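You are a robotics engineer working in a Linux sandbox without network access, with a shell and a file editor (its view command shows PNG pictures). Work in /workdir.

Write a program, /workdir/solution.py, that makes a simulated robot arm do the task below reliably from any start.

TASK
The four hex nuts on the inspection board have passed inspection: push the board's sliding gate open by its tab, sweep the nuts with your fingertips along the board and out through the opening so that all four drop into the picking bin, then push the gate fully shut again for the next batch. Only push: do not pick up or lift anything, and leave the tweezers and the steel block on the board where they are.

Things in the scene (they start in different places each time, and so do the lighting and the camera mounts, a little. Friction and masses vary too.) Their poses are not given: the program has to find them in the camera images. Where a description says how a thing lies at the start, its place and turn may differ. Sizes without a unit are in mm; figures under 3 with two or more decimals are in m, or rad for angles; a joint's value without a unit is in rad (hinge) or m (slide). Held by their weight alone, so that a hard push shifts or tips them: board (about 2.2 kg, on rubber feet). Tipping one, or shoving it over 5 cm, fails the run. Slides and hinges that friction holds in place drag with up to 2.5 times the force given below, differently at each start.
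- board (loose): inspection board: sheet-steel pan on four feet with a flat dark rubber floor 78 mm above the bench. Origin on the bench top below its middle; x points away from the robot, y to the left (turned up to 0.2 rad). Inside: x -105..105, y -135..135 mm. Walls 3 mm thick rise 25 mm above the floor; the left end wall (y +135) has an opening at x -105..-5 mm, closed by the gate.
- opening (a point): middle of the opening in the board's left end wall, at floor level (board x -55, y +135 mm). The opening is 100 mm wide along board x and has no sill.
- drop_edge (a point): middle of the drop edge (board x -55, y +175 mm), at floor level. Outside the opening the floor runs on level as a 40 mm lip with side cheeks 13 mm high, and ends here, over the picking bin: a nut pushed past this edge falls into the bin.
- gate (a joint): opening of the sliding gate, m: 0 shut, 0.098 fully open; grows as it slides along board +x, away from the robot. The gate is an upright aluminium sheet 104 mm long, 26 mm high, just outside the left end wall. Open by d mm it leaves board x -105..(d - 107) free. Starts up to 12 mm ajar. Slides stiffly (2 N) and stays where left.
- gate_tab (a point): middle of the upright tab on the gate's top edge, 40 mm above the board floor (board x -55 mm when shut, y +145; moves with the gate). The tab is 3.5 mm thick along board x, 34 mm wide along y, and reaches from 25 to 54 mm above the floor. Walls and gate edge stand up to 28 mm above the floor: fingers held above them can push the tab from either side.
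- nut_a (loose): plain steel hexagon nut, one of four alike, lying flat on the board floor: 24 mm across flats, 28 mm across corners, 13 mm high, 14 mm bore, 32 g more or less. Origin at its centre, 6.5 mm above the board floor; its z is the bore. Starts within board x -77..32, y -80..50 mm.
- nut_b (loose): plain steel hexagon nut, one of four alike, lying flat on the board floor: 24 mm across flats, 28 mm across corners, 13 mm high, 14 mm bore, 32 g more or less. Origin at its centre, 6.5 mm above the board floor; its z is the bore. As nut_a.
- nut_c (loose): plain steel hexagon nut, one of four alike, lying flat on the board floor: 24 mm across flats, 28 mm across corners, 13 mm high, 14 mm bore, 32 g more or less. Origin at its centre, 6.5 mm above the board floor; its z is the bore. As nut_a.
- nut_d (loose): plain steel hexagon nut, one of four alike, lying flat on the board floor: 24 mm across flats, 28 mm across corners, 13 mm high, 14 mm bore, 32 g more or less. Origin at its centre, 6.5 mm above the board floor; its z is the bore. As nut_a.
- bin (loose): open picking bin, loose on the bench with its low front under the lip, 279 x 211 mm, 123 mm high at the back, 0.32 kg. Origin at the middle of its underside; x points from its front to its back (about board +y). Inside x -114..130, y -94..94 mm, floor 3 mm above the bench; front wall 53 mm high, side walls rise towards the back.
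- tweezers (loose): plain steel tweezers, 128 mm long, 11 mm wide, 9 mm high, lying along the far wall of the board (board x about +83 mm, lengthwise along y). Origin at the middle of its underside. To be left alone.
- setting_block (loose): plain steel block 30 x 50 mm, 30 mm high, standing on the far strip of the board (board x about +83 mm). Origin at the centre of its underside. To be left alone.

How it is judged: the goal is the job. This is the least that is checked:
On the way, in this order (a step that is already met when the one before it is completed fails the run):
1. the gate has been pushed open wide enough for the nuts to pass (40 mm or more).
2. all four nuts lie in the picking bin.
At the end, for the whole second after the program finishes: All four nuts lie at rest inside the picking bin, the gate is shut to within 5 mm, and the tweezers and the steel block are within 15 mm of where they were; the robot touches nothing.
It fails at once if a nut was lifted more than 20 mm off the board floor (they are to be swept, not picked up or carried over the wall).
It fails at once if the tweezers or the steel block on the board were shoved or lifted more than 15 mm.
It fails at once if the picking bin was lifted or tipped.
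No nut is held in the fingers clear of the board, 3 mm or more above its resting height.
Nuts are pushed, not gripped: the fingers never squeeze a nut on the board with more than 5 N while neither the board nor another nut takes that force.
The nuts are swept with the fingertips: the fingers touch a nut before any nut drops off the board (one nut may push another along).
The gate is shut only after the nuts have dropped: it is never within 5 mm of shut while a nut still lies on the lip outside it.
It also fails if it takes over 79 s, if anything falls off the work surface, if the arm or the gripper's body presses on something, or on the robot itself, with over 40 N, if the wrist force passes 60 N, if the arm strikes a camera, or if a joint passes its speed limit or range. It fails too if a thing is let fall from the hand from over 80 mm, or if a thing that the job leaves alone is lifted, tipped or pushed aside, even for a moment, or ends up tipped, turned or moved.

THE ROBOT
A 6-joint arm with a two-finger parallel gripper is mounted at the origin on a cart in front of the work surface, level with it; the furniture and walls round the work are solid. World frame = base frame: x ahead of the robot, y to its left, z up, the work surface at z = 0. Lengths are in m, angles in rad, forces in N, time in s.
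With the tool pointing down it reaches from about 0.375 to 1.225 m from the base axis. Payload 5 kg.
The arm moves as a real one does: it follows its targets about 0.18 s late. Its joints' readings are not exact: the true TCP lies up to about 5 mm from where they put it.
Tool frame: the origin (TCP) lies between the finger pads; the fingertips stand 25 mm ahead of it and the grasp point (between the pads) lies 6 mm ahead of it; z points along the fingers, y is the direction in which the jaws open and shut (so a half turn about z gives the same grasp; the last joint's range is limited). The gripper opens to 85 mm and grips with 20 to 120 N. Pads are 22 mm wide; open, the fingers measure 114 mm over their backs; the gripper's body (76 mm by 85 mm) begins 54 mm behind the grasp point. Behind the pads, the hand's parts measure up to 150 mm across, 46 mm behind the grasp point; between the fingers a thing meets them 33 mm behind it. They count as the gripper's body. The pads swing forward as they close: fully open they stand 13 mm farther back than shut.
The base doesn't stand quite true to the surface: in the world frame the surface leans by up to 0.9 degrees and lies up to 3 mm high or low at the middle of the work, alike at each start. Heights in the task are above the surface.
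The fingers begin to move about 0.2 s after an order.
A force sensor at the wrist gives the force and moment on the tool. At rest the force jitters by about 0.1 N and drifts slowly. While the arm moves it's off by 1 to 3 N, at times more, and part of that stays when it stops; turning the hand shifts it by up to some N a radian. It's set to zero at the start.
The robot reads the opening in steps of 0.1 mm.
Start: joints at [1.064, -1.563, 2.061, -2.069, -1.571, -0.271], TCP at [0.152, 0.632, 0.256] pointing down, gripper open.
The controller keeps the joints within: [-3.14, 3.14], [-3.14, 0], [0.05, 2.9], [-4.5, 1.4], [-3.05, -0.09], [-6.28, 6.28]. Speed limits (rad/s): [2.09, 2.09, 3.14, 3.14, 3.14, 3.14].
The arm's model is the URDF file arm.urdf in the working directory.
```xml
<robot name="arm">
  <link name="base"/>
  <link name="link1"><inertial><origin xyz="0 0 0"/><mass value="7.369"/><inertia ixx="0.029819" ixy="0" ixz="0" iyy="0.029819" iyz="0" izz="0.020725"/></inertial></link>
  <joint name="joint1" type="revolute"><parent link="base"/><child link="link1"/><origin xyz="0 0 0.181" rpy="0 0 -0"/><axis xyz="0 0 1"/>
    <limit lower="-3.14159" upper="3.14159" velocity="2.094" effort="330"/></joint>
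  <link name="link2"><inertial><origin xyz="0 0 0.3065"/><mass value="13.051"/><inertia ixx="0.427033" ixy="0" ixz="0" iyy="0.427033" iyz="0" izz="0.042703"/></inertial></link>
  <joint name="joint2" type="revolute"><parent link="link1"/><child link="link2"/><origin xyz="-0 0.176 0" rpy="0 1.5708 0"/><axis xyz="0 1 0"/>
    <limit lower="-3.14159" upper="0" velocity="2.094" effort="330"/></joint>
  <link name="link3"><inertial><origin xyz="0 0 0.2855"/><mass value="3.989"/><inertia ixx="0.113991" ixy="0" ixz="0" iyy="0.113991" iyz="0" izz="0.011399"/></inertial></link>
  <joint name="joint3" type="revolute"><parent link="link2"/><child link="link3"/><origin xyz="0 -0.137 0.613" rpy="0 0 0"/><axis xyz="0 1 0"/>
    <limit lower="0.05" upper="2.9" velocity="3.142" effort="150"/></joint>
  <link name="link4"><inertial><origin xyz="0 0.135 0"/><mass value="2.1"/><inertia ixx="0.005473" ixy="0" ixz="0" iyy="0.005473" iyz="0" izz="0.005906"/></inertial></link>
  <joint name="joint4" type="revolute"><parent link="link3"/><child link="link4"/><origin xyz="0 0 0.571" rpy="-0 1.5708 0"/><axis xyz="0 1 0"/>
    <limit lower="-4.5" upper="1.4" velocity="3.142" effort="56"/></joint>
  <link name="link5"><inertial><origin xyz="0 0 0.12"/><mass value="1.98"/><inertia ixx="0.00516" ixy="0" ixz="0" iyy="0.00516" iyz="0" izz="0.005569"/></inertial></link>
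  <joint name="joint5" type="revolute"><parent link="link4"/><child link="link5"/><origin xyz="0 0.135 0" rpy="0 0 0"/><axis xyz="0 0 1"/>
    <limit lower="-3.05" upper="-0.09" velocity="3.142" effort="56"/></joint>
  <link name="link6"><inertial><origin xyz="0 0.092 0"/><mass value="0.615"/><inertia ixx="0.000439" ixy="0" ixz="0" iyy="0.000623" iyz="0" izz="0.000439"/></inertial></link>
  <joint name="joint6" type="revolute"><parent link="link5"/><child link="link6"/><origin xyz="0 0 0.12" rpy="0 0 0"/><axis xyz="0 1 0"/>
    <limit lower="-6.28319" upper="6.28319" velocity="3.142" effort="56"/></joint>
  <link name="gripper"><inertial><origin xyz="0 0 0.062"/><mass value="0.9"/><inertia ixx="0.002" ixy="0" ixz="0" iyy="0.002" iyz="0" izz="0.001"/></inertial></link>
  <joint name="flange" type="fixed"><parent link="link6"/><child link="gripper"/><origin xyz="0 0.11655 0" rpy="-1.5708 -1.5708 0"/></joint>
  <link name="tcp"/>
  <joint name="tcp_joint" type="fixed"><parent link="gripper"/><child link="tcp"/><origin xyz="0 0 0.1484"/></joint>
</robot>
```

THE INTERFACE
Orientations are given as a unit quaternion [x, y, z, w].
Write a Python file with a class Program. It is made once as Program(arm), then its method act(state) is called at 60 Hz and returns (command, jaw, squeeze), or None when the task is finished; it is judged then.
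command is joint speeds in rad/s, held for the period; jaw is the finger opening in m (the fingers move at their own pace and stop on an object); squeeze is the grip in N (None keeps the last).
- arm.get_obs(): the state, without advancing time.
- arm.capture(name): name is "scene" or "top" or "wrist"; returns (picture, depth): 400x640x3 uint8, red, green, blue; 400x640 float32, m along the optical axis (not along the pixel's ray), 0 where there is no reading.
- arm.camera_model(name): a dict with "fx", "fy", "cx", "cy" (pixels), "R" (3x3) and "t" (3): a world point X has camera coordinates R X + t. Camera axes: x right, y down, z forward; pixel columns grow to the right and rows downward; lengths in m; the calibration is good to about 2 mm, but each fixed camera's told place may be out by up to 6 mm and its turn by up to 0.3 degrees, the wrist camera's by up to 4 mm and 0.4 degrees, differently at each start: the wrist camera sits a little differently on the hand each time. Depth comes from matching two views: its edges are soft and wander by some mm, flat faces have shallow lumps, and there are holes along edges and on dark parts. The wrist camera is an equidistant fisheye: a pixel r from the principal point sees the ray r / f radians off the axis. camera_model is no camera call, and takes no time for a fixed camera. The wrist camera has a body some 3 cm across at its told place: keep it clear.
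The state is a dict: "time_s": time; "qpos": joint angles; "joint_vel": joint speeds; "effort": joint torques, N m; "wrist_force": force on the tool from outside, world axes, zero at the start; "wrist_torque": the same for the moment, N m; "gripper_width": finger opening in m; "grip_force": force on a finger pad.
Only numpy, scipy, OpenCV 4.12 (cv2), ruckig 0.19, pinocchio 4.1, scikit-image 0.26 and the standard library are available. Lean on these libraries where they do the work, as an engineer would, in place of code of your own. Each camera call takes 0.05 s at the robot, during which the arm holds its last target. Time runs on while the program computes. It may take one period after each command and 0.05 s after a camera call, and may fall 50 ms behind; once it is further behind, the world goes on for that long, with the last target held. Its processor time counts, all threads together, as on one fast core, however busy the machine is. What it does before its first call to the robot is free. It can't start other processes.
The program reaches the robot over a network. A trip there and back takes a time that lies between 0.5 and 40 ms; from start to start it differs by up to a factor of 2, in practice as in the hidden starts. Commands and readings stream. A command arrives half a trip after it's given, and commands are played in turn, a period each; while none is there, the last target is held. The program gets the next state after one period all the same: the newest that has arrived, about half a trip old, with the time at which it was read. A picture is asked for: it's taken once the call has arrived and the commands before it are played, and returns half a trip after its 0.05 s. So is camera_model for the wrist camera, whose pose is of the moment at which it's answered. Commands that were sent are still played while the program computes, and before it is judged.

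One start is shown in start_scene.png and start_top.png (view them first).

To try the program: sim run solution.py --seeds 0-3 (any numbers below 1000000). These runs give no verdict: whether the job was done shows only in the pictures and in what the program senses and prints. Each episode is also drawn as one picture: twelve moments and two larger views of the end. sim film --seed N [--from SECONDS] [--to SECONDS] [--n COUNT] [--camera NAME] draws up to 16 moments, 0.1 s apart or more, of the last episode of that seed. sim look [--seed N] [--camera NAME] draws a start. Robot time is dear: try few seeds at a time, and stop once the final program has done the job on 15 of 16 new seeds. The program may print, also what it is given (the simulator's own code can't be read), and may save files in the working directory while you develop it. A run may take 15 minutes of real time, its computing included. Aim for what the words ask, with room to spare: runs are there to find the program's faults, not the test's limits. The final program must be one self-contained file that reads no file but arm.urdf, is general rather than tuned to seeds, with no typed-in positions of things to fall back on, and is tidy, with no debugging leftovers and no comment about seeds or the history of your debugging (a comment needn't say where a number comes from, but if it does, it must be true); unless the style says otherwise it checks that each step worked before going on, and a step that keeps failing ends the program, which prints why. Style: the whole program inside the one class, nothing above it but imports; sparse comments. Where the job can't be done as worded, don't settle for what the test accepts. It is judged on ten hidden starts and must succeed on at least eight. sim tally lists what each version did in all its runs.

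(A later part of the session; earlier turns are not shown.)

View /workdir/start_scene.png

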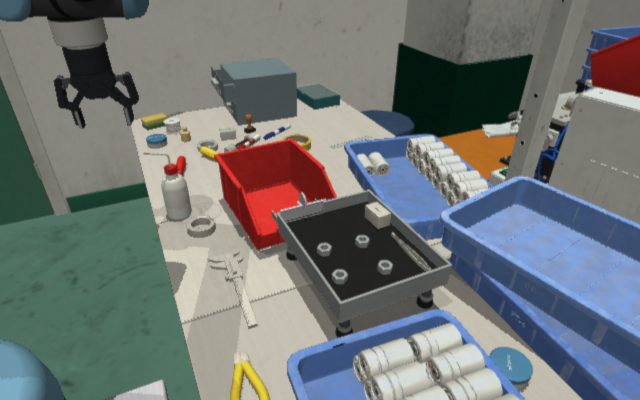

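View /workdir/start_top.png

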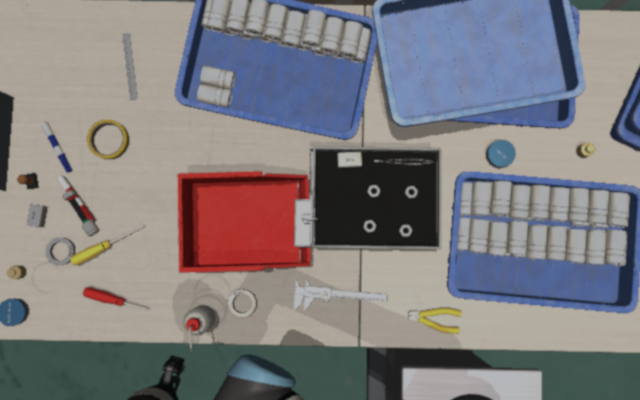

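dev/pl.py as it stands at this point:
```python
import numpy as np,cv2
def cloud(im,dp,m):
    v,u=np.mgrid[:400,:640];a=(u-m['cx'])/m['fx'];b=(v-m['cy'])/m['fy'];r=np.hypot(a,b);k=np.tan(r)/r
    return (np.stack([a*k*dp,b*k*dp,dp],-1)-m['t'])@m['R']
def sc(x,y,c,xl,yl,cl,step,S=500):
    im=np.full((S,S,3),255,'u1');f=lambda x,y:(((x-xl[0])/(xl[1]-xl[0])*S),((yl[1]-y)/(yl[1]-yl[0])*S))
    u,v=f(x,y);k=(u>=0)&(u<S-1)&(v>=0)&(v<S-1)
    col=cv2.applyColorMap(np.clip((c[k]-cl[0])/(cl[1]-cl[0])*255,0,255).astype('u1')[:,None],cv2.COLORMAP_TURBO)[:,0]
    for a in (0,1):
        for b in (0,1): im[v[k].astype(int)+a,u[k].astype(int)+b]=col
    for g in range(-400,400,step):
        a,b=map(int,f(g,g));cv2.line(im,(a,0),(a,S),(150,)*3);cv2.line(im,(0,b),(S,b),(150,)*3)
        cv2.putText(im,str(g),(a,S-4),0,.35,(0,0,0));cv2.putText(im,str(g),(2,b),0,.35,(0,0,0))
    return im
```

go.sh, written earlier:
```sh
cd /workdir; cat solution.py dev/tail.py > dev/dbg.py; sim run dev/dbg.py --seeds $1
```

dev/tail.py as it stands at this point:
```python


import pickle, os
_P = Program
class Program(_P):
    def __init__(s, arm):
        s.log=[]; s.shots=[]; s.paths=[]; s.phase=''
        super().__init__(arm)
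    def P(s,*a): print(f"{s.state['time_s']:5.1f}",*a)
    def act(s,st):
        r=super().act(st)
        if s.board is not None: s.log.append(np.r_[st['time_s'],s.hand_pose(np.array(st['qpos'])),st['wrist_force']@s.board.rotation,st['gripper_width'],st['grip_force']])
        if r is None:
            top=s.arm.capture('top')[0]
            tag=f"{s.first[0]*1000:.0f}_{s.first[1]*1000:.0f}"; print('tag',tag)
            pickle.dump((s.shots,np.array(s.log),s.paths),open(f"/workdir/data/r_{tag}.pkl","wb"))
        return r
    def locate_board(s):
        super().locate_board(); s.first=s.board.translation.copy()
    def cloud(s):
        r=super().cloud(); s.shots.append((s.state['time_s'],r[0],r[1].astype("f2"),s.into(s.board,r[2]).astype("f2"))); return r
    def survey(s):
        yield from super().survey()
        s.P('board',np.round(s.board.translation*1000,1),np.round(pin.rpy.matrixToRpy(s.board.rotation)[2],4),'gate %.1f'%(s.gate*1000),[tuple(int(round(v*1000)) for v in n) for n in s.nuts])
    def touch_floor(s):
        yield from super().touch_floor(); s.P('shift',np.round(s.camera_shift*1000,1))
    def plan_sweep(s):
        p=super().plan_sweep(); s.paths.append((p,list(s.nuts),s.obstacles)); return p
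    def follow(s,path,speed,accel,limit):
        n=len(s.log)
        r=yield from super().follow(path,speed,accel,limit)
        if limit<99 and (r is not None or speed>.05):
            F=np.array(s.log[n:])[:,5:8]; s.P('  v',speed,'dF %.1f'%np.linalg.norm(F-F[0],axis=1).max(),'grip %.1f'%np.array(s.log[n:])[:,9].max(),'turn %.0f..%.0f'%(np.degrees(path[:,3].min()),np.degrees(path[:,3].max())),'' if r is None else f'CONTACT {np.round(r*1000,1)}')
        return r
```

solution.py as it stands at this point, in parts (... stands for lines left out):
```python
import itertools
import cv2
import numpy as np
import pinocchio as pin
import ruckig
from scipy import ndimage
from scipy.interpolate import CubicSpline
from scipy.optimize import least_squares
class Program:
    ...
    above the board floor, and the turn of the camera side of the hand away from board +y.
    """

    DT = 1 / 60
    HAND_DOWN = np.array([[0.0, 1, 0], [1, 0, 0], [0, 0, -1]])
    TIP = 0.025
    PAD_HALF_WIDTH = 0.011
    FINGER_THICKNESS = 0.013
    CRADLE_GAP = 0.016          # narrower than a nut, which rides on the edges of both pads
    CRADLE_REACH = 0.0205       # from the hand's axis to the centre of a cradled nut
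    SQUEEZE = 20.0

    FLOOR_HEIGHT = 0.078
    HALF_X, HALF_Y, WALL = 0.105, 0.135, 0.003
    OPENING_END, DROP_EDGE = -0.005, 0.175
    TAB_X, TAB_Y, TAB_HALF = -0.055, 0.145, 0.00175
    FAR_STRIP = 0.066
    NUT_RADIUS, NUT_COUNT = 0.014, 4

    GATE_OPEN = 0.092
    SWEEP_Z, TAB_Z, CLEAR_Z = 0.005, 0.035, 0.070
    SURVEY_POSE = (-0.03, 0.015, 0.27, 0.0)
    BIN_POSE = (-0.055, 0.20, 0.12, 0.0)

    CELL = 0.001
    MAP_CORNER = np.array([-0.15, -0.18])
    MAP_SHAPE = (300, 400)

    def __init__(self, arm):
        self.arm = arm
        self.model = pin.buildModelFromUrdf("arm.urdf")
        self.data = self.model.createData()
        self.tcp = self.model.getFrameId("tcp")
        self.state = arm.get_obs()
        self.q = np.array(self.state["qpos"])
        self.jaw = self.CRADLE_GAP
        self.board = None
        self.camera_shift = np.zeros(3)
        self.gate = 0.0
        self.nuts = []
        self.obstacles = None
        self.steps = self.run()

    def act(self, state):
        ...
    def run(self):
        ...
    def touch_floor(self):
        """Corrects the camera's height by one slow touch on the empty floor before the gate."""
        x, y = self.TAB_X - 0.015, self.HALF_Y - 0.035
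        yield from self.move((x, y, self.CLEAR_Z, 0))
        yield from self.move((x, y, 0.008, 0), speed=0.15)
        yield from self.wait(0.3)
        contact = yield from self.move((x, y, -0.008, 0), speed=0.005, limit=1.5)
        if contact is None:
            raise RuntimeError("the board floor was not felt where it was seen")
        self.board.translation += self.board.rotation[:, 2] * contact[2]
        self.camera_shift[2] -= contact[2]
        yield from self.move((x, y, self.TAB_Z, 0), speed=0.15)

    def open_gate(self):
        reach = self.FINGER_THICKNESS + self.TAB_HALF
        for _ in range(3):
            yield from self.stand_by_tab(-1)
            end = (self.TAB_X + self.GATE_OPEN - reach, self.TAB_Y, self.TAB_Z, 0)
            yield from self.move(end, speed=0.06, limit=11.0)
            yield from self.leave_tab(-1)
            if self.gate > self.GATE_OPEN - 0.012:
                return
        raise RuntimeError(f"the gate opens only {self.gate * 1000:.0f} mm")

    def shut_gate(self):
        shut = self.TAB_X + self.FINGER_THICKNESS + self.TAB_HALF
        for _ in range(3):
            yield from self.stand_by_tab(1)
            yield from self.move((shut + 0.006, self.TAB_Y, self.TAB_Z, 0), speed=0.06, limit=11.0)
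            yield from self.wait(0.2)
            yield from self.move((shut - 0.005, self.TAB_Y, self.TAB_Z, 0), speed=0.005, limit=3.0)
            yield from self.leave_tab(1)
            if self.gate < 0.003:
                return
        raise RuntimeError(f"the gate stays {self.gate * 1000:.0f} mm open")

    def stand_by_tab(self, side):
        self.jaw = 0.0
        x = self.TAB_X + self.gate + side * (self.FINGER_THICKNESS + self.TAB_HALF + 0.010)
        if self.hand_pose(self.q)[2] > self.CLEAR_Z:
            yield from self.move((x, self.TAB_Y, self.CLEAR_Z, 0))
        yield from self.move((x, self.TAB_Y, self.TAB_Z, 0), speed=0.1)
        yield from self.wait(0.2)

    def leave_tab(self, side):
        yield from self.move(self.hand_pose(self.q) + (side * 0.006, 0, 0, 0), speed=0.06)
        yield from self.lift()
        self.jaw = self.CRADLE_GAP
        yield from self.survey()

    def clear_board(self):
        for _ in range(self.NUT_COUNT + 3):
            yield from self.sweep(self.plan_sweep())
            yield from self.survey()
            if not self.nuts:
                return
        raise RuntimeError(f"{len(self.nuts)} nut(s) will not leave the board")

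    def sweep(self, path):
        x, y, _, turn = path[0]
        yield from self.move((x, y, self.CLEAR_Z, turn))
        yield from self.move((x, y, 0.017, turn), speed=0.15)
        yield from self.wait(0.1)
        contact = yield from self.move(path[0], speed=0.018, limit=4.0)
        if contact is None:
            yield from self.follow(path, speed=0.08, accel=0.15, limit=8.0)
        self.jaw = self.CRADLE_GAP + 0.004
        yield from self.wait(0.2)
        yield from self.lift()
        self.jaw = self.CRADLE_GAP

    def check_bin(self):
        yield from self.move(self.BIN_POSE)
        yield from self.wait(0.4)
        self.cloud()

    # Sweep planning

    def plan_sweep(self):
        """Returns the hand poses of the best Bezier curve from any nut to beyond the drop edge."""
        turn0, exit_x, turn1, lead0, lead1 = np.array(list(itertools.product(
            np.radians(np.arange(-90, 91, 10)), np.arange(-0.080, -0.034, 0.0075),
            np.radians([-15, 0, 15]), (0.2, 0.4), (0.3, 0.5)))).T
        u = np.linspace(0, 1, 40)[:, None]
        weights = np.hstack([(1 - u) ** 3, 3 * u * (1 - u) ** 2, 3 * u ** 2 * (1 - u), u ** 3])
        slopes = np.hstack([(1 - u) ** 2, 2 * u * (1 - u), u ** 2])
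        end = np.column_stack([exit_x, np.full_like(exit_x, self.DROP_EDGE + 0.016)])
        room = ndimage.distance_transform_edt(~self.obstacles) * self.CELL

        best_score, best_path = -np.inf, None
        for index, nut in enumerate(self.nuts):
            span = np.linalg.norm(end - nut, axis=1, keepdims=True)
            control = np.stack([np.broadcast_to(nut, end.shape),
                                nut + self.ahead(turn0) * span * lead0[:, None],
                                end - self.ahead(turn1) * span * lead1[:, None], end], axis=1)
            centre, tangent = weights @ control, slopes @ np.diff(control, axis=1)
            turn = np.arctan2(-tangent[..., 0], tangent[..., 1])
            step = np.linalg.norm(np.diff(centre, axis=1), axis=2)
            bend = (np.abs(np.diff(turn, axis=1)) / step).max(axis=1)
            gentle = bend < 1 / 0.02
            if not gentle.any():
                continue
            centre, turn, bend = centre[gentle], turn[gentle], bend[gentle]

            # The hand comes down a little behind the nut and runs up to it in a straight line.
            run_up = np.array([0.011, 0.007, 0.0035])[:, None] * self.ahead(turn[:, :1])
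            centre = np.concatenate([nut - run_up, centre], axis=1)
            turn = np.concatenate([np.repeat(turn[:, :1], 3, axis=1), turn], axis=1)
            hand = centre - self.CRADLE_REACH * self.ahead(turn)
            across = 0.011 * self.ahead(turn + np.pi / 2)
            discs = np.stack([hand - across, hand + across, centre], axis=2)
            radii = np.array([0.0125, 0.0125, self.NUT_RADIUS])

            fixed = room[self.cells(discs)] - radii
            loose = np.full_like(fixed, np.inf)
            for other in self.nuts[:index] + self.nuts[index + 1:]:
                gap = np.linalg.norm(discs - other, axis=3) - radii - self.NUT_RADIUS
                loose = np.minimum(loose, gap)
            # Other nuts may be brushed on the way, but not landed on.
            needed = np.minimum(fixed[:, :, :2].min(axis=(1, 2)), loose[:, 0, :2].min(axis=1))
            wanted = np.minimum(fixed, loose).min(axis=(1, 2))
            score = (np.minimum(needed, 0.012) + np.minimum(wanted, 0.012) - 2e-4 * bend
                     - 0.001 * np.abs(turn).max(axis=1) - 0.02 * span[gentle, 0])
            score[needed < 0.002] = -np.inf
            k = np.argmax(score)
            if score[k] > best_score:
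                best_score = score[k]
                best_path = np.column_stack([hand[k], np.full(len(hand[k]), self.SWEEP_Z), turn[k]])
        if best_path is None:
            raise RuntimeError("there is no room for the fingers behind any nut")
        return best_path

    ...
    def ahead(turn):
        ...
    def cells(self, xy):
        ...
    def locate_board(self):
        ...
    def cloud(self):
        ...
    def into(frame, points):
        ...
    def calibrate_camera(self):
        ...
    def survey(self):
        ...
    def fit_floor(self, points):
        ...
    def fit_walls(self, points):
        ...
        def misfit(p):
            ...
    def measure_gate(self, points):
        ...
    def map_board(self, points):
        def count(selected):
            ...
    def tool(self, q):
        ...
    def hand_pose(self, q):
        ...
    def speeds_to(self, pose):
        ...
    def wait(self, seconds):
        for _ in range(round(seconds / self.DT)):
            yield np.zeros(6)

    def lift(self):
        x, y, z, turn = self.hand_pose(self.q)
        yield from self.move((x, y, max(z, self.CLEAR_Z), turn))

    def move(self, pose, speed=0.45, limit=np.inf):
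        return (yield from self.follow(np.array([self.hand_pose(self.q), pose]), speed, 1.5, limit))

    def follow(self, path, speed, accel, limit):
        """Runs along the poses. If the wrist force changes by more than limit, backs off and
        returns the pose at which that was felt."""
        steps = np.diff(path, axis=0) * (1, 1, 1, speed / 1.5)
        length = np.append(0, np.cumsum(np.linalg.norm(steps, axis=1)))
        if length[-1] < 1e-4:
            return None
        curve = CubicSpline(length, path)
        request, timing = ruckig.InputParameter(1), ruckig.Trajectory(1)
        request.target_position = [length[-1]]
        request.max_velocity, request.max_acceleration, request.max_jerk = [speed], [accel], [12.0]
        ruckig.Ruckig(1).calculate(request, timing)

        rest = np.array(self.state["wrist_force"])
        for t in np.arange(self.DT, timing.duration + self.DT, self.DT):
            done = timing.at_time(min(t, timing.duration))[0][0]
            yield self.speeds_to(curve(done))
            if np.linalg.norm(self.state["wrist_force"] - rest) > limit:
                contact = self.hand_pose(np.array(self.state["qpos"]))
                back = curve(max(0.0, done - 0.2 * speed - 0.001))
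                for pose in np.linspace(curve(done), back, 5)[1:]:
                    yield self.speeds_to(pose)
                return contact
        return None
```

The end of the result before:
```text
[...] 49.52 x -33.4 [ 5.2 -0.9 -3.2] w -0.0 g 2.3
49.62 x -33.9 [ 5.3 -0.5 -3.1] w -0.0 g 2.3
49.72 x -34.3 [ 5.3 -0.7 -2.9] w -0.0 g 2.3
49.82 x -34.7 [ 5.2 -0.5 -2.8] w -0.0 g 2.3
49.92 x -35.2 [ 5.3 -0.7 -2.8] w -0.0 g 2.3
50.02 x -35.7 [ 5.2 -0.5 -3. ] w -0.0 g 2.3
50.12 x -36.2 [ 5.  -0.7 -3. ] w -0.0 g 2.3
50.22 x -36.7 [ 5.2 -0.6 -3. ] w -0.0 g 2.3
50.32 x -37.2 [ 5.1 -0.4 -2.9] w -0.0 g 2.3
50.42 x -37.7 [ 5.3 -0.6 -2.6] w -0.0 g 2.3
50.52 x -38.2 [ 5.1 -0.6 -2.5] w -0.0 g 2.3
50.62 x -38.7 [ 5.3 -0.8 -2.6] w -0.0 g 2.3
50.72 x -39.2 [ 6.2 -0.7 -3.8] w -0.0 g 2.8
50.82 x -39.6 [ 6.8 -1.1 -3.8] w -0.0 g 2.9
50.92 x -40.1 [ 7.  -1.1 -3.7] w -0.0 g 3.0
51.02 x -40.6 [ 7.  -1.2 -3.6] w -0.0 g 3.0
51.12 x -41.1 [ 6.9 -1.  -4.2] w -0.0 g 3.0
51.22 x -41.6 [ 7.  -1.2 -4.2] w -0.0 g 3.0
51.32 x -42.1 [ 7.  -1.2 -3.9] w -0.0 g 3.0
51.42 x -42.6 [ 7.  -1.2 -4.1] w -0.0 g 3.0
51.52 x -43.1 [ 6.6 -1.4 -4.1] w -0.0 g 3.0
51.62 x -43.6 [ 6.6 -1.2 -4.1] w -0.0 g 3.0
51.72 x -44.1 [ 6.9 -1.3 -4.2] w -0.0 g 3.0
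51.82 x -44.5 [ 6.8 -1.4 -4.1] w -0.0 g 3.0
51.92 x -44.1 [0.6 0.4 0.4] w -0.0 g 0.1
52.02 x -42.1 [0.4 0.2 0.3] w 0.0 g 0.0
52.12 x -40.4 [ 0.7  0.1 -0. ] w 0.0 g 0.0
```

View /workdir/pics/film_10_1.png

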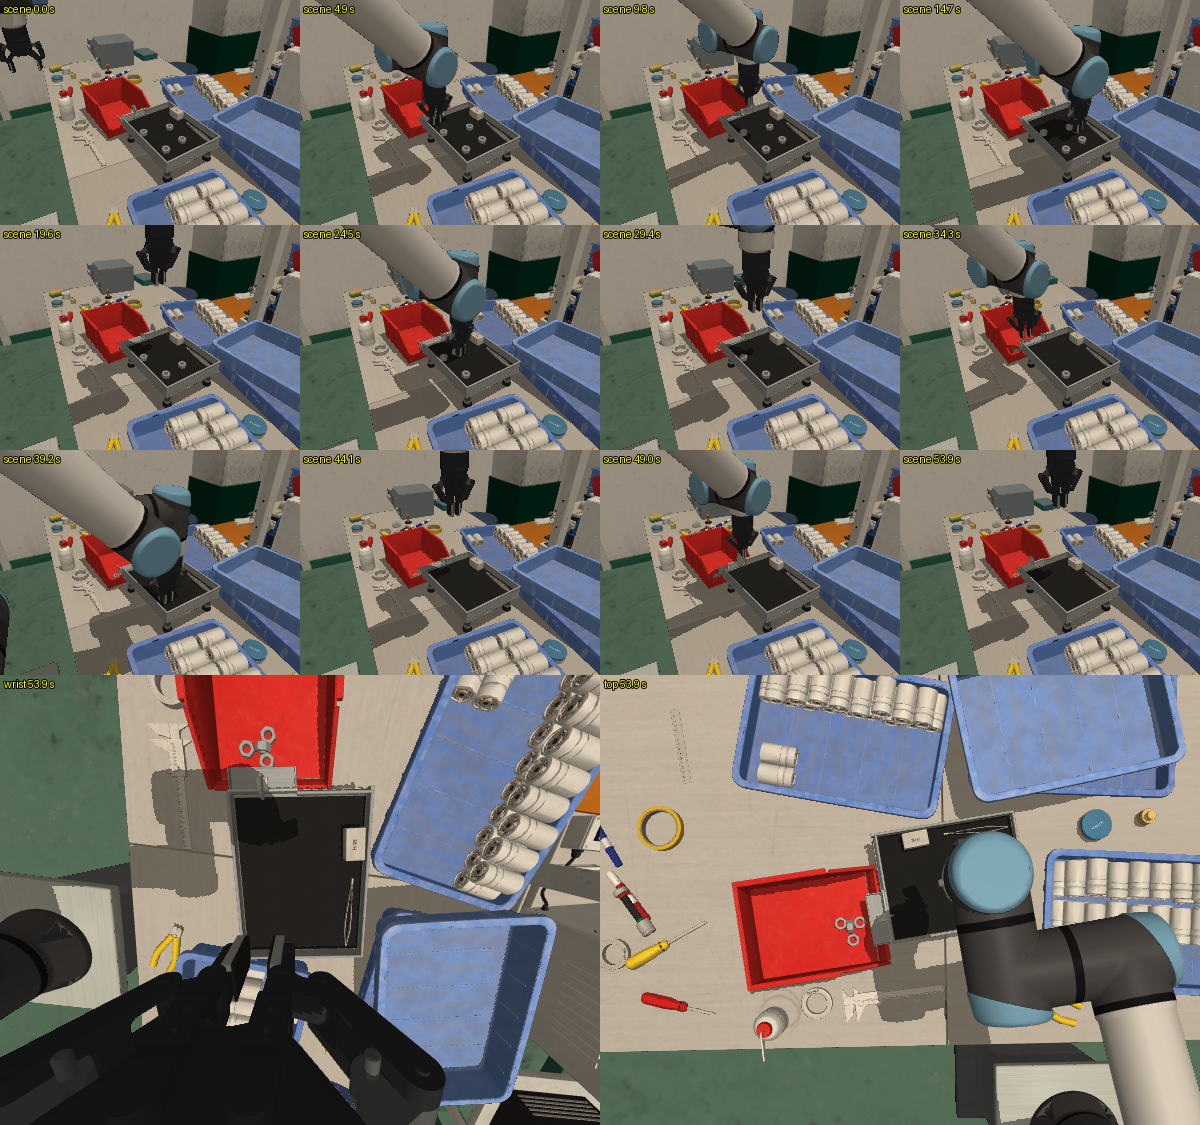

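```bash
cd /workdir; cat > dev/v5.py <<'E'
import pickle,glob,numpy as np,cv2,sys
from pl import *
rows=[]
for f in sorted(glob.glob('data/r_*')):
    S,L,P=pickle.load(open(f,'rb'));print(f)
    t,im,dp,B=S[-2];B=B.astype('f4')*1000
    z=cv2.applyColorMap(np.clip((B[...,2]+85)/50*255,0,255).astype('u1'),cv2.COLORMAP_TURBO);z[dp==0]=0
    Q=B[(dp>0)&(B[...,2]<10)]
    rows.append(np.hstack([im[...,::-1],z,sc(*Q.T,(-180,70),(130,380),(-85,-35),20,400)]))
    A=L[(abs(L[:,3]-.035)<.002)&(L[:,9]>1)]; print(np.round(A[::4,9],2))
cv2.imwrite('pics/f.png',np.vstack(rows))
E
python3 dev/v5.py
```

View /workdir/pics/f.png

```text
data/r_467_247.pkl
[2.03 2.4  2.4  2.4  2.4  2.39 2.39 2.39 2.38 2.38 2.37 2.37 2.37 2.37
 2.37 2.37 2.37 2.37 2.36 2.37 2.36 2.32 2.28 2.24 2.33 2.35 2.36 2.36
 2.37 2.37 2.38 2.38 2.38 2.39 2.39 2.4  2.4  2.4  2.41 2.41 2.41 2.41
 2.41 2.4  2.37 2.33 2.32 2.3  2.3  2.3  2.31 2.31 2.3  2.31 2.31 2.31
 2.31 2.31 2.31 2.31 2.31 2.31 2.31 2.3  2.31 2.31 2.31 2.31 2.31 2.31
 2.31 2.31 2.31 2.31 3.43 4.6  3.09]
data/r_544_254.pkl
[2.41 2.44 2.44 2.44 2.44 2.44 2.44 2.44 2.44 2.44 2.44 2.44 2.44 2.44
 2.44 2.44 2.44 2.44 2.44 2.44 2.43 2.39 2.35 2.31 2.35 2.37 2.37 2.38
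 2.38 2.38 2.38 2.38 2.37 2.37 2.37 2.37 2.37 2.37 2.37 2.37 2.37 2.37
 2.37 2.37 2.34 2.3  2.28 2.27 2.26 2.26 2.26 2.26 2.26 2.27 2.27 2.27
 2.27 2.27 2.27 2.27 2.27 2.27 2.27 2.27 2.27 2.94 2.95 2.94 2.96 2.97
 2.98 2.98 2.99 3.   3.   3.01 3.01 3.01 3.02 3.02 3.03 3.02 2.99]
```

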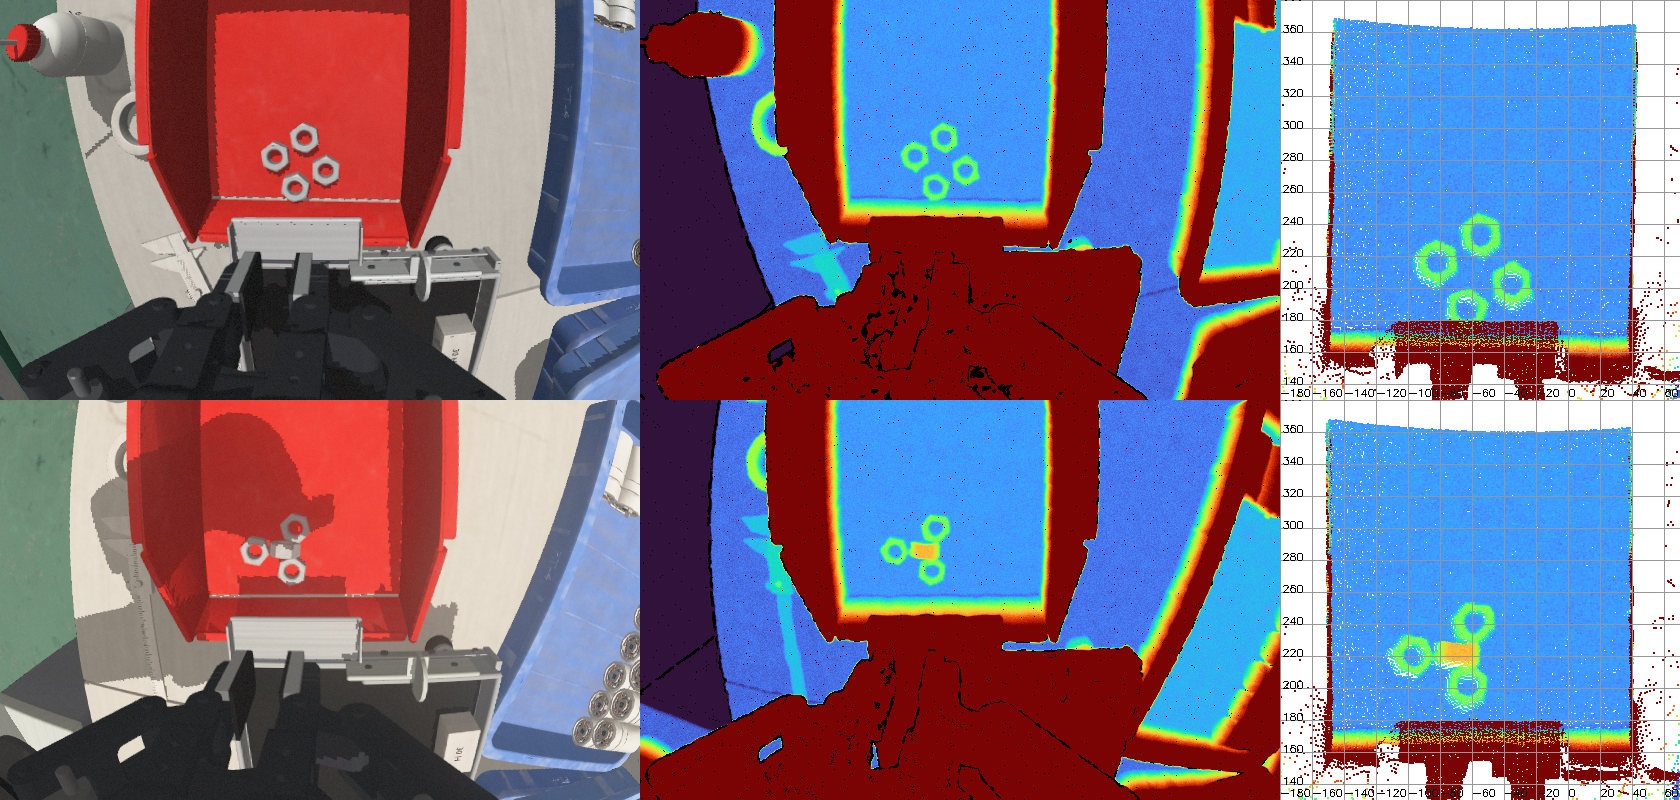

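```bash
cd /workdir; cat > dev/ed.py <<'E'
s=open('solution.py').read()
def R(a,b):
    global s
    assert s.count(a)==1,a
    s=s.replace(a,b)
def between(a,b,new):
    global s
    i=s.index(a);j=s.index(b,i);s=s[:i]+new+s[j:]
R("    NUT_RADIUS, NUT_COUNT = 0.014, 4\n","    NUT_RADIUS, NUT_VOLUME, NUT_COUNT = 0.014, 4.5e-6, 4\n    BIN_FLOOR = -0.075\n")
R("    SWEEP_Z, TAB_Z, CLEAR_Z = 0.005, 0.035, 0.070\n","    SWEEP_Z, CLEAR_Z = 0.005, 0.070\n    TAB_Z_START, TAB_Z_END = 0.039, 0.034   # sinking while pushing loads the board's feet\n")
R("(-0.055, 0.20, 0.12, 0.0)","(-0.055, 0.24, 0.17, 0.0)")
R("    TAB_X, TAB_Y, TAB_HALF = -0.055, 0.145, 0.00175\n","    TAB_X, TAB_Y = -0.055, 0.145\n")
R("    FINGER_THICKNESS = 0.013\n","    TAB_REACH = 0.0148          # from the shut hand's axis to the middle of a tab it pushes\n")
R("        self.gate = 0.0\n","        self.gate = 0.0\n        self.gate_drag = 0.0\n")
R("speed=0.005, limit=1.5)","0.005, self.force_change(1.5))")
R("(x, y, self.TAB_Z, 0), speed=0.15","(x, y, self.TAB_Z_START, 0), speed=0.15")
between("    def open_gate","    def clear_board",'''    def open_gate(self):
        end = (self.TAB_X + self.GATE_OPEN - self.TAB_REACH, self.TAB_Y, self.TAB_Z_END, 0)
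        for _ in range(3):
            yield from self.stand_by_tab(-1)
            yield from self.move(end, 0.06, self.force_change(12.0))
            self.gate_drag = self.gate_drag or self.state["grip_force"]
            yield from self.wait(0.2)
            yield from self.leave_tab(-1)
            if self.gate > self.GATE_OPEN - 0.012:
                return
        raise RuntimeError(f"the gate opens only {self.gate * 1000:.0f} mm")

    def shut_gate(self):
        """The board slips at little more than the gate's drag, so the end stop is met at a creep
        and felt on the finger pads, which read more steadily than the wrist."""
        shut = self.TAB_X + self.TAB_REACH
        for _ in range(3):
            yield from self.stand_by_tab(1)
            almost = (shut + 0.006, self.TAB_Y, self.TAB_Z_END, 0)
            yield from self.move(almost, 0.06, self.force_change(12.0))
            stop_force = max(self.gate_drag, self.state["grip_force"]) + 0.25
            yield from self.move((shut - 0.005, self.TAB_Y, self.TAB_Z_END - 0.001, 0), 0.005,
                                 lambda: self.state["grip_force"] > stop_force)
            yield from self.leave_tab(1)
            if self.gate < 0.0035:
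                return
        raise RuntimeError(f"the gate stays {self.gate * 1000:.0f} mm open")

    def stand_by_tab(self, side):
        self.jaw = 0.0
        x = self.TAB_X + self.gate + side * (self.TAB_REACH + 0.010)
        if self.hand_pose(self.q)[2] > self.CLEAR_Z:
            yield from self.move((x, self.TAB_Y, self.CLEAR_Z, 0))
        yield from self.move((x, self.TAB_Y, self.TAB_Z_START, 0), speed=0.1)
        yield from self.wait(0.2)

    def leave_tab(self, side):
        yield from self.move(self.hand_pose(self.q) + (side * 0.006, 0, 0, 0), speed=0.06)
        yield from self.lift()
        self.jaw = self.CRADLE_GAP
        yield from self.survey()

''')
R("path[0], speed=0.018, limit=4.0)","path[0], 0.018, self.force_change(4.0))")
R("path, speed=0.08, accel=0.15, limit=8.0)","path, 0.08, 0.15, self.force_change(6.0))")
between("    def check_bin","    # Sweep planning",'''    def check_bin(self):
        for offset in (0.0, -0.04, 0.04):
            yield from self.move(np.add(self.BIN_POSE, (offset, 0, 0, 0)))
            yield from self.wait(0.4)
            amount = self.nuts_in_bin()
            if amount > self.NUT_COUNT - 0.5:
                return
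        raise RuntimeError(f"the bin holds only about {amount:.1f} nuts")

''')
R("    # Motion\n",'''    def nuts_in_bin(self):
        """Volume of what stands on the bin's floor, in nuts, since they may lie in a heap."""
        picture, depth, points = self.cloud()
        x, y, z = np.moveaxis(self.into(self.board, points), 2, 0)
        low = (depth > 0) & (z < self.BIN_FLOOR + 0.055)
        middle = low & (np.abs(x - self.TAB_X) < 0.05) & (np.abs(y - self.DROP_EDGE - 0.11) < 0.08)
        if middle.sum() < 500:
            return 0.0
        tint = picture / (picture.sum(axis=2, keepdims=True) + 1.0)
        plastic = np.linalg.norm(tint - np.median(tint[middle], axis=0), axis=2) < 0.2
        labels, _ = ndimage.label(plastic & low)
        body = labels == np.argmax(np.bincount(labels[middle & plastic]))
        inside = np.zeros(depth.shape, np.uint8)
        cv2.fillConvexPoly(inside, cv2.convexHull(cv2.findNonZero(np.uint8(body))), 1)
        steel = (cv2.erode(inside, np.ones((5, 5))) > 0) & low & ~plastic
        height = z[steel] - np.median(z[middle])
        pixel_area = (depth[steel] / self.arm.camera_model("wrist")["fx"]) ** 2
        return np.sum((height * pixel_area)[height > 0.004]) / self.NUT_VOLUME

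    # Motion
''')
between("    def move(self","        steps = np.diff",'''    def force_change(self, limit):
        rest = np.array(self.state["wrist_force"])
        return lambda: np.linalg.norm(self.state["wrist_force"] - rest) > limit

    def move(self, pose, speed=0.45, felt=None):
        return (yield from self.follow(np.array([self.hand_pose(self.q), pose]), speed, 1.5, felt))

    def follow(self, path, speed, accel, felt):
        """Runs along the poses. Once felt() holds, takes back the arm's lag and returns the pose
        of the contact."""
''')
R('''        rest = np.array(self.state["wrist_force"])
        for t''','''        for t''')
R('''            if np.linalg.norm(self.state["wrist_force"] - rest) > limit:''','''            if felt and felt():''')
open('solution.py','w').write(s)
t=open('dev/tail.py').read()
t=t.replace("if limit<99 and","if limit and")
t+='''    def nuts_in_bin(s):
        r=super().nuts_in_bin(); s.P('bin %.2f'%r); return r
'''
open('dev/tail.py','w').write(t)
E
python3 dev/ed.py; rm data/r_*; sh dev/go.sh 1-4
```

```text
seed 1: ran (54.62 s, 0.68 s of it while the program computed)
  peaks (forces smoothed over 0.04 s; joint_speed as a share of its limit): {'wrist_N': 9.76, 'joint_speed': 0.38}
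  printed:
      2.6 board [548.1 247.2  86.6] 0.1265 gate 4.4 [(18, 14), (9, -67), (-63, -77), (-76, 37)]
      6.8   v 0.005 dF 12.4 grip 5.4 turn 0..0 CONTACT [-70.  100.   -1.8  -0. ]
      7.2 shift [2.6 2.1 1.8]
      9.9   v 0.06 dF 7.4 grip 2.5 turn 0..0 
     12.1 board [548.3 246.2  85. ] 0.1292 gate 90.9 [(-64, -76), (9, -66), (-77, 37), (18, 14)]
     18.1   v 0.08 dF 1.7 grip 0.1 turn -0..39 
     20.2 board [548.2 246.3  85. ] 0.1302 gate 91.4 [(-64, -76), (10, -67), (-76, 37)]
     26.9   v 0.08 dF 1.5 grip 0.2 turn 10..22 
     29.0 board [548.3 246.   84.9] 0.1285 gate 91.0 [(-64, -76), (-77, 37)]
     34.1   v 0.08 dF 1.3 grip 0.1 turn -3..-0 
     36.2 board [547.9 246.2  84.9] 0.1299 gate 91.6 [(-64, -76)]
     42.8   v 0.08 dF 1.5 grip 0.1 turn -0..0 
     44.9 board [548.2 245.9  84.9] 0.1307 gate 91.3 []
     46.4 bin 5.11
     49.7   v 0.06 dF 7.3 grip 2.5 turn -0..0 
     51.1   v 0.005 dF 4.0 grip 4.0 turn -0..0 CONTACT [-3.910e+01  1.451e+02  3.420e+01 -1.000e-01]
     53.2 board [548.  246.3  85. ] 0.1293 gate 1.2 []
    Done: nuts in the bin, gate at 1.2 mm.
    tag 544_254
seed 2: ran (54.37 s, 0.65 s of it while the program computed)
  peaks (forces smoothed over 0.04 s; joint_speed as a share of its limit): {'wrist_N': 10.43, 'joint_speed': 0.42}
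  printed:
      2.4 board [464.5 243.6  85.5] -0.1795 gate 7.4 [(17, -55), (-56, 28), (-55, -72), (15, 18)]
      6.2   v 0.005 dF 12.7 grip 5.7 turn 0..0 CONTACT [-70.  100.   -0.1   0. ]
      6.7 shift [ 3.9 -1.1  0.1]
      9.3   v 0.06 dF 7.5 grip 2.4 turn 0..0 
     11.5 board [464.2 243.   85.6] -0.1783 gate 93.2 [(-55, -71), (-55, 28), (15, 18), (18, -54)]
     16.8   v 0.08 dF 1.3 grip 0.0 turn -0..2 
     18.9 board [464.5 243.7  85.6] -0.1776 gate 92.8 [(-55, -72), (15, 17), (17, -55)]
     24.7   v 0.08 dF 1.3 grip 0.1 turn 15..34 
     26.9 board [464.4 243.   85.5] -0.1773 gate 92.8 [(-55, -71), (18, -54)]
     33.4   v 0.08 dF 1.3 grip 0.2 turn -0..1 
     35.5 board [464.3 242.8  85.5] -0.1778 gate 93.1 [(17, -54)]
     42.0   v 0.08 dF 1.2 grip 0.1 turn 15..21 
     44.1 board [464.3 243.6  85.5] -0.1778 gate 93.1 []
     45.6 bin 5.63
     48.9   v 0.06 dF 8.3 grip 2.5 turn 0..0 
     50.9   v 0.005 dF 3.6 grip 3.8 turn 0..0 CONTACT [-4.170e+01  1.453e+02  3.390e+01 -1.000e-01]
     52.9 board [464.4 243.5  85.6] -0.1776 gate 0.3 []
    Done: nuts in the bin, gate at 0.3 mm.
    tag 467_247
seed 3: ran (54.93 s, 0.62 s of it while the program computed)
  peaks (forces smoothed over 0.04 s; joint_speed as a share of its limit): {'wrist_N': 10.93, 'joint_speed': 0.39}
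  printed:
      2.5 board [521.6 249.2  85.3] -0.0064 gate 1.0 [(32, -73), (-56, -66), (13, 26), (-74, 19)]
      6.4   v 0.005 dF 12.9 grip 6.0 turn 0..0 CONTACT [-70.  100.   -0.4  -0. ]
      6.9 shift [ 1.1 -0.7  0.4]
      9.6   v 0.06 dF 7.3 grip 2.2 turn 0..0 
     11.9 board [521.6 248.4  85.1] -0.0029 gate 90.8 [(32, -72), (-56, -65), (13, 27), (-74, 20)]
     17.6   v 0.08 dF 1.7 grip 0.1 turn 15..35 
     19.7 board [521.5 248.4  85.1] -0.0037 gate 91.2 [(32, -73), (-56, -64), (-74, 19)]
     26.5   v 0.08 dF 1.6 grip 0.2 turn -30..17 
     28.6 board [521.5 249.   85.1] -0.0066 gate 90.8 [(32, -73), (-74, 19)]
     35.5   v 0.08 dF 1.6 grip 0.2 turn -0..32 
     37.7 board [521.6 248.2  85.1] -0.0046 gate 91.2 [(-74, 19)]
     43.0   v 0.08 dF 1.2 grip 0.1 turn -1..-0 
     45.1 board [521.6 248.5  85.1] -0.0021 gate 91.2 []
     46.6 bin 5.81
     49.9   v 0.06 dF 7.7 grip 2.2 turn -0..0 
     51.4   v 0.005 dF 4.2 grip 3.9 turn -0..0 CONTACT [-3.960e+01  1.452e+02  3.410e+01 -1.000e-01]
     53.5 board [521.6 249.2  85.1] -0.0041 gate -0.7 []
    Done: nuts in the bin, gate at -0.7 mm.
    tag 522_244
seed 4: ran (53.37 s, 0.69 s of it while the program computed)
  peaks (forces smoothed over 0.04 s; joint_speed as a share of its limit): {'wrist_N': 8.66, 'joint_speed': 0.39}
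  printed:
      2.5 board [536.1 238.4  81.9] -0.1755 gate 7.5 [(-47, -78), (18, 34), (32, -61), (-60, 44)]
      5.7   v 0.005 dF 11.1 grip 4.9 turn 0..0 CONTACT [-70. 100.   3.  -0.]
      6.2 shift [ 0.6 -0.7 -3. ]
      8.7   v 0.06 dF 5.0 grip 1.4 turn -0..0 
     11.0 board [536.  237.5  85.1] -0.1731 gate 91.3 [(31, -61), (-48, -77), (-60, 45), (18, 35)]
     16.0   v 0.08 dF 1.0 grip 0.3 turn -2..-0 
     18.2 board [536.1 237.9  85.1] -0.1731 gate 91.1 [(-48, -77), (31, -62), (18, 34)]
     24.8   v 0.08 dF 1.4 grip 0.2 turn -0..4 
     26.9 board [536.  237.7  85.1] -0.1746 gate 90.9 [(31, -61), (18, 34)]
     32.5   v 0.08 dF 1.6 grip 0.1 turn -0..43 
     34.7 board [536.  237.6  85.1] -0.1733 gate 91.3 [(31, -61)]
     41.4   v 0.08 dF 1.7 grip 0.2 turn -0..33 
     43.5 board [536.1 237.6  85.1] -0.1744 gate 91.1 []
     45.0 bin 5.86
     48.4   v 0.06 dF 4.9 grip 1.4 turn 0..0 
     49.9   v 0.005 dF 3.3 grip 2.9 turn 0..0 CONTACT [-3.970e+01  1.452e+02  3.390e+01 -1.000e-01]
     51.9 board [536.3 237.9  85.1] -0.1733 gate 0.8 []
    Done: nuts in the bin, gate at 0.8 mm.
    tag 530_240
seed 1 drawn, picture: /workdir/pics/film_16_1.png
seed 2 drawn, picture: /workdir/pics/film_16_2.png
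seed 3 drawn, picture: /workdir/pics/film_16_3.png
seed 4 drawn, picture: /workdir/pics/film_16_4.png
4 run
```

```bash
cd /workdir; cat > dev/v6.py <<'E'
import pickle,glob,numpy as np,cv2,sys
from scipy import ndimage
rows=[]
for f in sorted(glob.glob('data/r_*')):
    S,L,P=pickle.load(open(f,'rb'));print(f)
    t,picture,depth,B=S[-2];depth=depth.astype('f4');x,y,z=np.moveaxis(B.astype('f4'),2,0)
    low = (depth > 0) & (z < -.075 + 0.055)
    middle = low & (np.abs(x +.055) < 0.05) & (np.abs(y - .175 - 0.11) < 0.08)
    tint = picture / (picture.sum(axis=2, keepdims=True) + 1.0)
    plastic = np.linalg.norm(tint - np.median(tint[middle], axis=0), axis=2) < 0.2
    labels, _ = ndimage.label(plastic & low)
    body = labels == np.argmax(np.bincount(labels[middle & plastic]))
    inside = np.zeros(depth.shape, np.uint8)
    cv2.fillConvexPoly(inside, cv2.convexHull(cv2.findNonZero(np.uint8(body))), 1)
    steel = (cv2.erode(inside, np.ones((5, 5))) > 0) & low & ~plastic
    h=z-np.median(z[middle]);steel&=h>.004
    V=h*(depth/364.4)**2/4.5e-6
    l,n=ndimage.label(steel);print(np.round([v for v in ndimage.sum(V,l,range(1,n+1)) if v>.02],2),V[steel].sum())
    o=picture[...,::-1].copy();o[steel]=(0,255,0)
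    rows.append(cv2.resize(np.hstack([picture[100:260,180:420,::-1],o[100:260,180:420]]),None,fx=2,fy=2,interpolation=0))
while len(rows)%2: rows.append(rows[0]*0)
cv2.imwrite('pics/f.png',np.vstack([np.hstack(rows[i:i+2]) for i in range(0,len(rows),2)]))
E
python3 dev/v6.py
```

View /workdir/pics/f.png

```text
data/r_467_247.pkl
[5.07 0.29 0.06 0.1  0.03 0.02 0.04] 5.6285305
data/r_522_244.pkl
[2.58 1.64 0.98 0.19 0.04 0.02 0.19 0.06 0.05] 5.8139734
data/r_530_240.pkl
[4.16 1.57 0.05 0.05] 5.864236
data/r_544_254.pkl
[3.41 0.99 0.04 0.14 0.05 0.28 0.15 0.02] 5.112751
```

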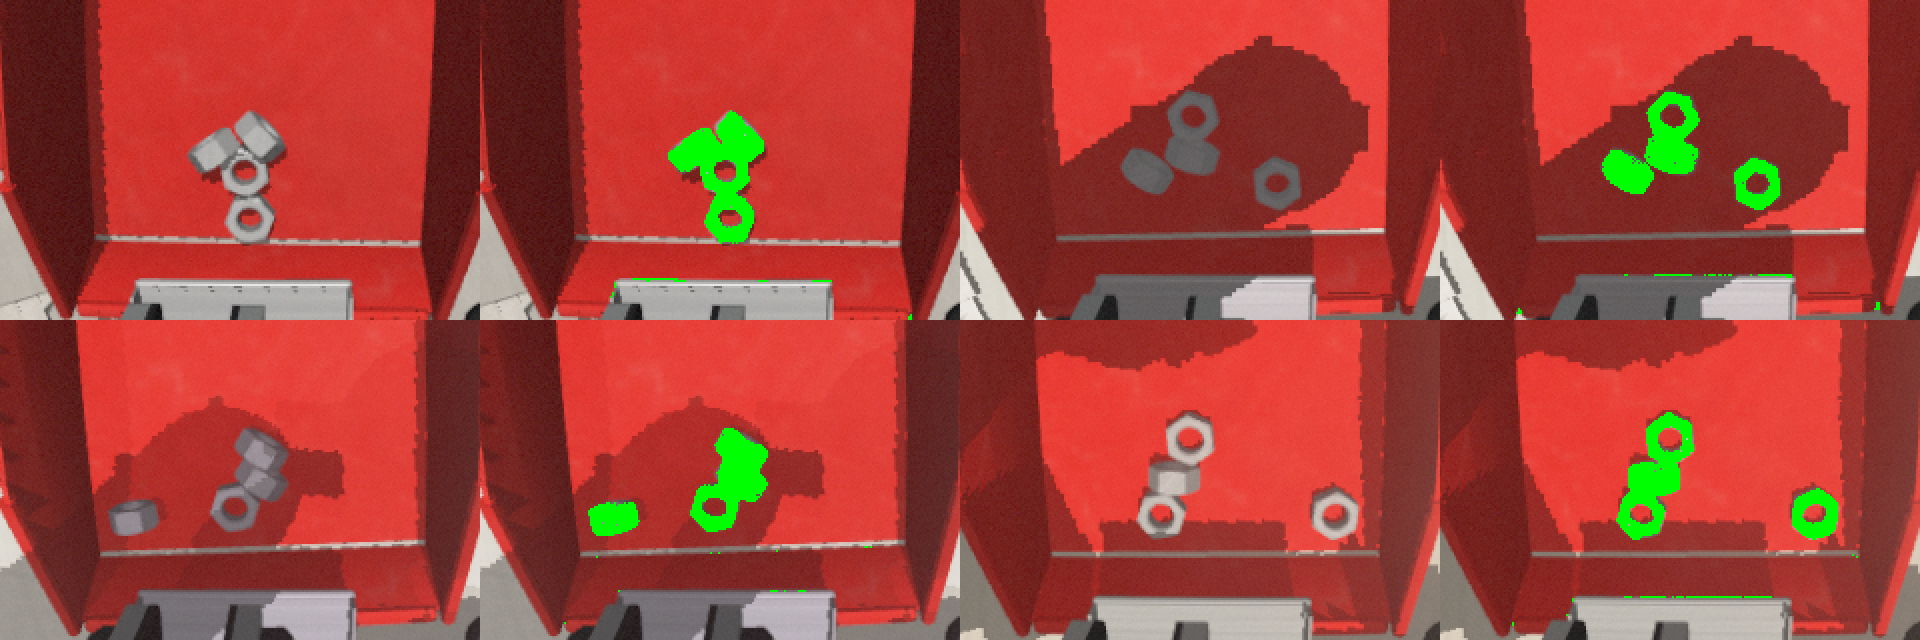

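```bash
cd /workdir; sed -i 's/^    V=h\*/    steel=ndimage.binary_opening(steel,np.ones((3,3)));V=np.minimum(h,.014)*/' dev/v6.py; python3 dev/v6.py
cat > dev/ed2.py <<'E'
exec(open('dev/ed.py').read().split('R("    NUT_RADIUS')[0])
between("        steel = (cv2.erode","    # Motion",'''        height = z - np.median(z[middle])
        steel = (cv2.erode(inside, np.ones((5, 5))) > 0) & low & ~plastic & (height > 0.004)
        steel = ndimage.binary_opening(steel, np.ones((3, 3)))
        pixel_area = (depth[steel] / self.arm.camera_model("wrist")["fx"]) ** 2
        return np.sum(np.minimum(height[steel], 0.014) * pixel_area) / self.NUT_VOLUME

''')
R('''"""Volume of what stands on the bin's floor, in nuts, since they may lie in a heap."""''','''"""Amount of steel on the bin's floor, in nuts. Heights are capped so that a nut on edge
        counts about the same as a flat one."""''')
R("amount > self.NUT_COUNT - 0.5","amount > self.NUT_COUNT - 0.6")
R("- 0.02 * span[gentle, 0])","- 0.02 * span[gentle, 0] + 0.06 * nut[1])")
open('solution.py','w').write(s)
E
python3 dev/ed2.py
cat > dev/plan_test.py <<'E'
import sys,time,numpy as np;sys.path.insert(0,'.')
from solution import Program
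p=Program.__new__(Program);rng=np.random.default_rng(0)
x,y=np.indices(p.MAP_SHAPE)*p.CELL+p.MAP_CORNER[:,None,None]
pan=(abs(x)<.105)&(abs(y)<.135);way=(x>-.105)&(x<-.005)&(y>0);gate=(x>.09-.107)&(abs(y-.14)<.004)
p.obstacles=~(((pan&(x<.064))|way)&~gate)
for sep in (.035,.048):
  bad=0;cl=[];N=60;T=[]
  for i in range(N):
    while 1:
        n=rng.uniform((-.077,-.08),(.032,.05),(4,2))
        if i%2: n[0]=[(.032,.05),(-.077,.05),(.032,-.08),(-.077,-.08)][i//2%4]
        if (np.linalg.norm(n[:,None]-n,axis=2)+np.eye(4)).min()>sep:break
    p.nuts=list(n)
    while p.nuts:
        t=time.time()
        try: path=p.plan_sweep()
        except RuntimeError: bad+=1;print(np.round(np.array(p.nuts)*1000));break
        T.append(time.time()-t)
        c=path[:,:2]+p.CRADLE_REACH*p.ahead(path[:,3]);k=np.argmin([np.linalg.norm(c[3]-a) for a in p.nuts]);p.nuts.pop(k)
        d=np.r_[c,path[:,:2]+.011*p.ahead(path[:,3]+1.57),path[:,:2]-.011*p.ahead(path[:,3]+1.57)]
        cl.append(min([np.linalg.norm(d-a,axis=1).min()-.028 for a in p.nuts]+[.05]))
  print(sep,'bad',bad,'clear pct',np.percentile(cl,[0,1,5,25])*1000,max(T))
E
python3 dev/plan_test.py
```

```text
data/r_467_247.pkl
[4.12] 4.1214647
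data/r_522_244.pkl
[2.05 1.14 0.97] 4.166011
data/r_530_240.pkl
[3.16 1.11] 4.2699795
data/r_544_254.pkl
[2.95 0.99] 3.9333327
0.035 bad 0 clear pct [-23.19946187 -22.42353606  -3.67636162   6.10401003] 0.11363005638122559
0.048 bad 0 clear pct [ 1.95134853  4.60792992  6.68899956 10.93775699] 0.11077237129211426
```

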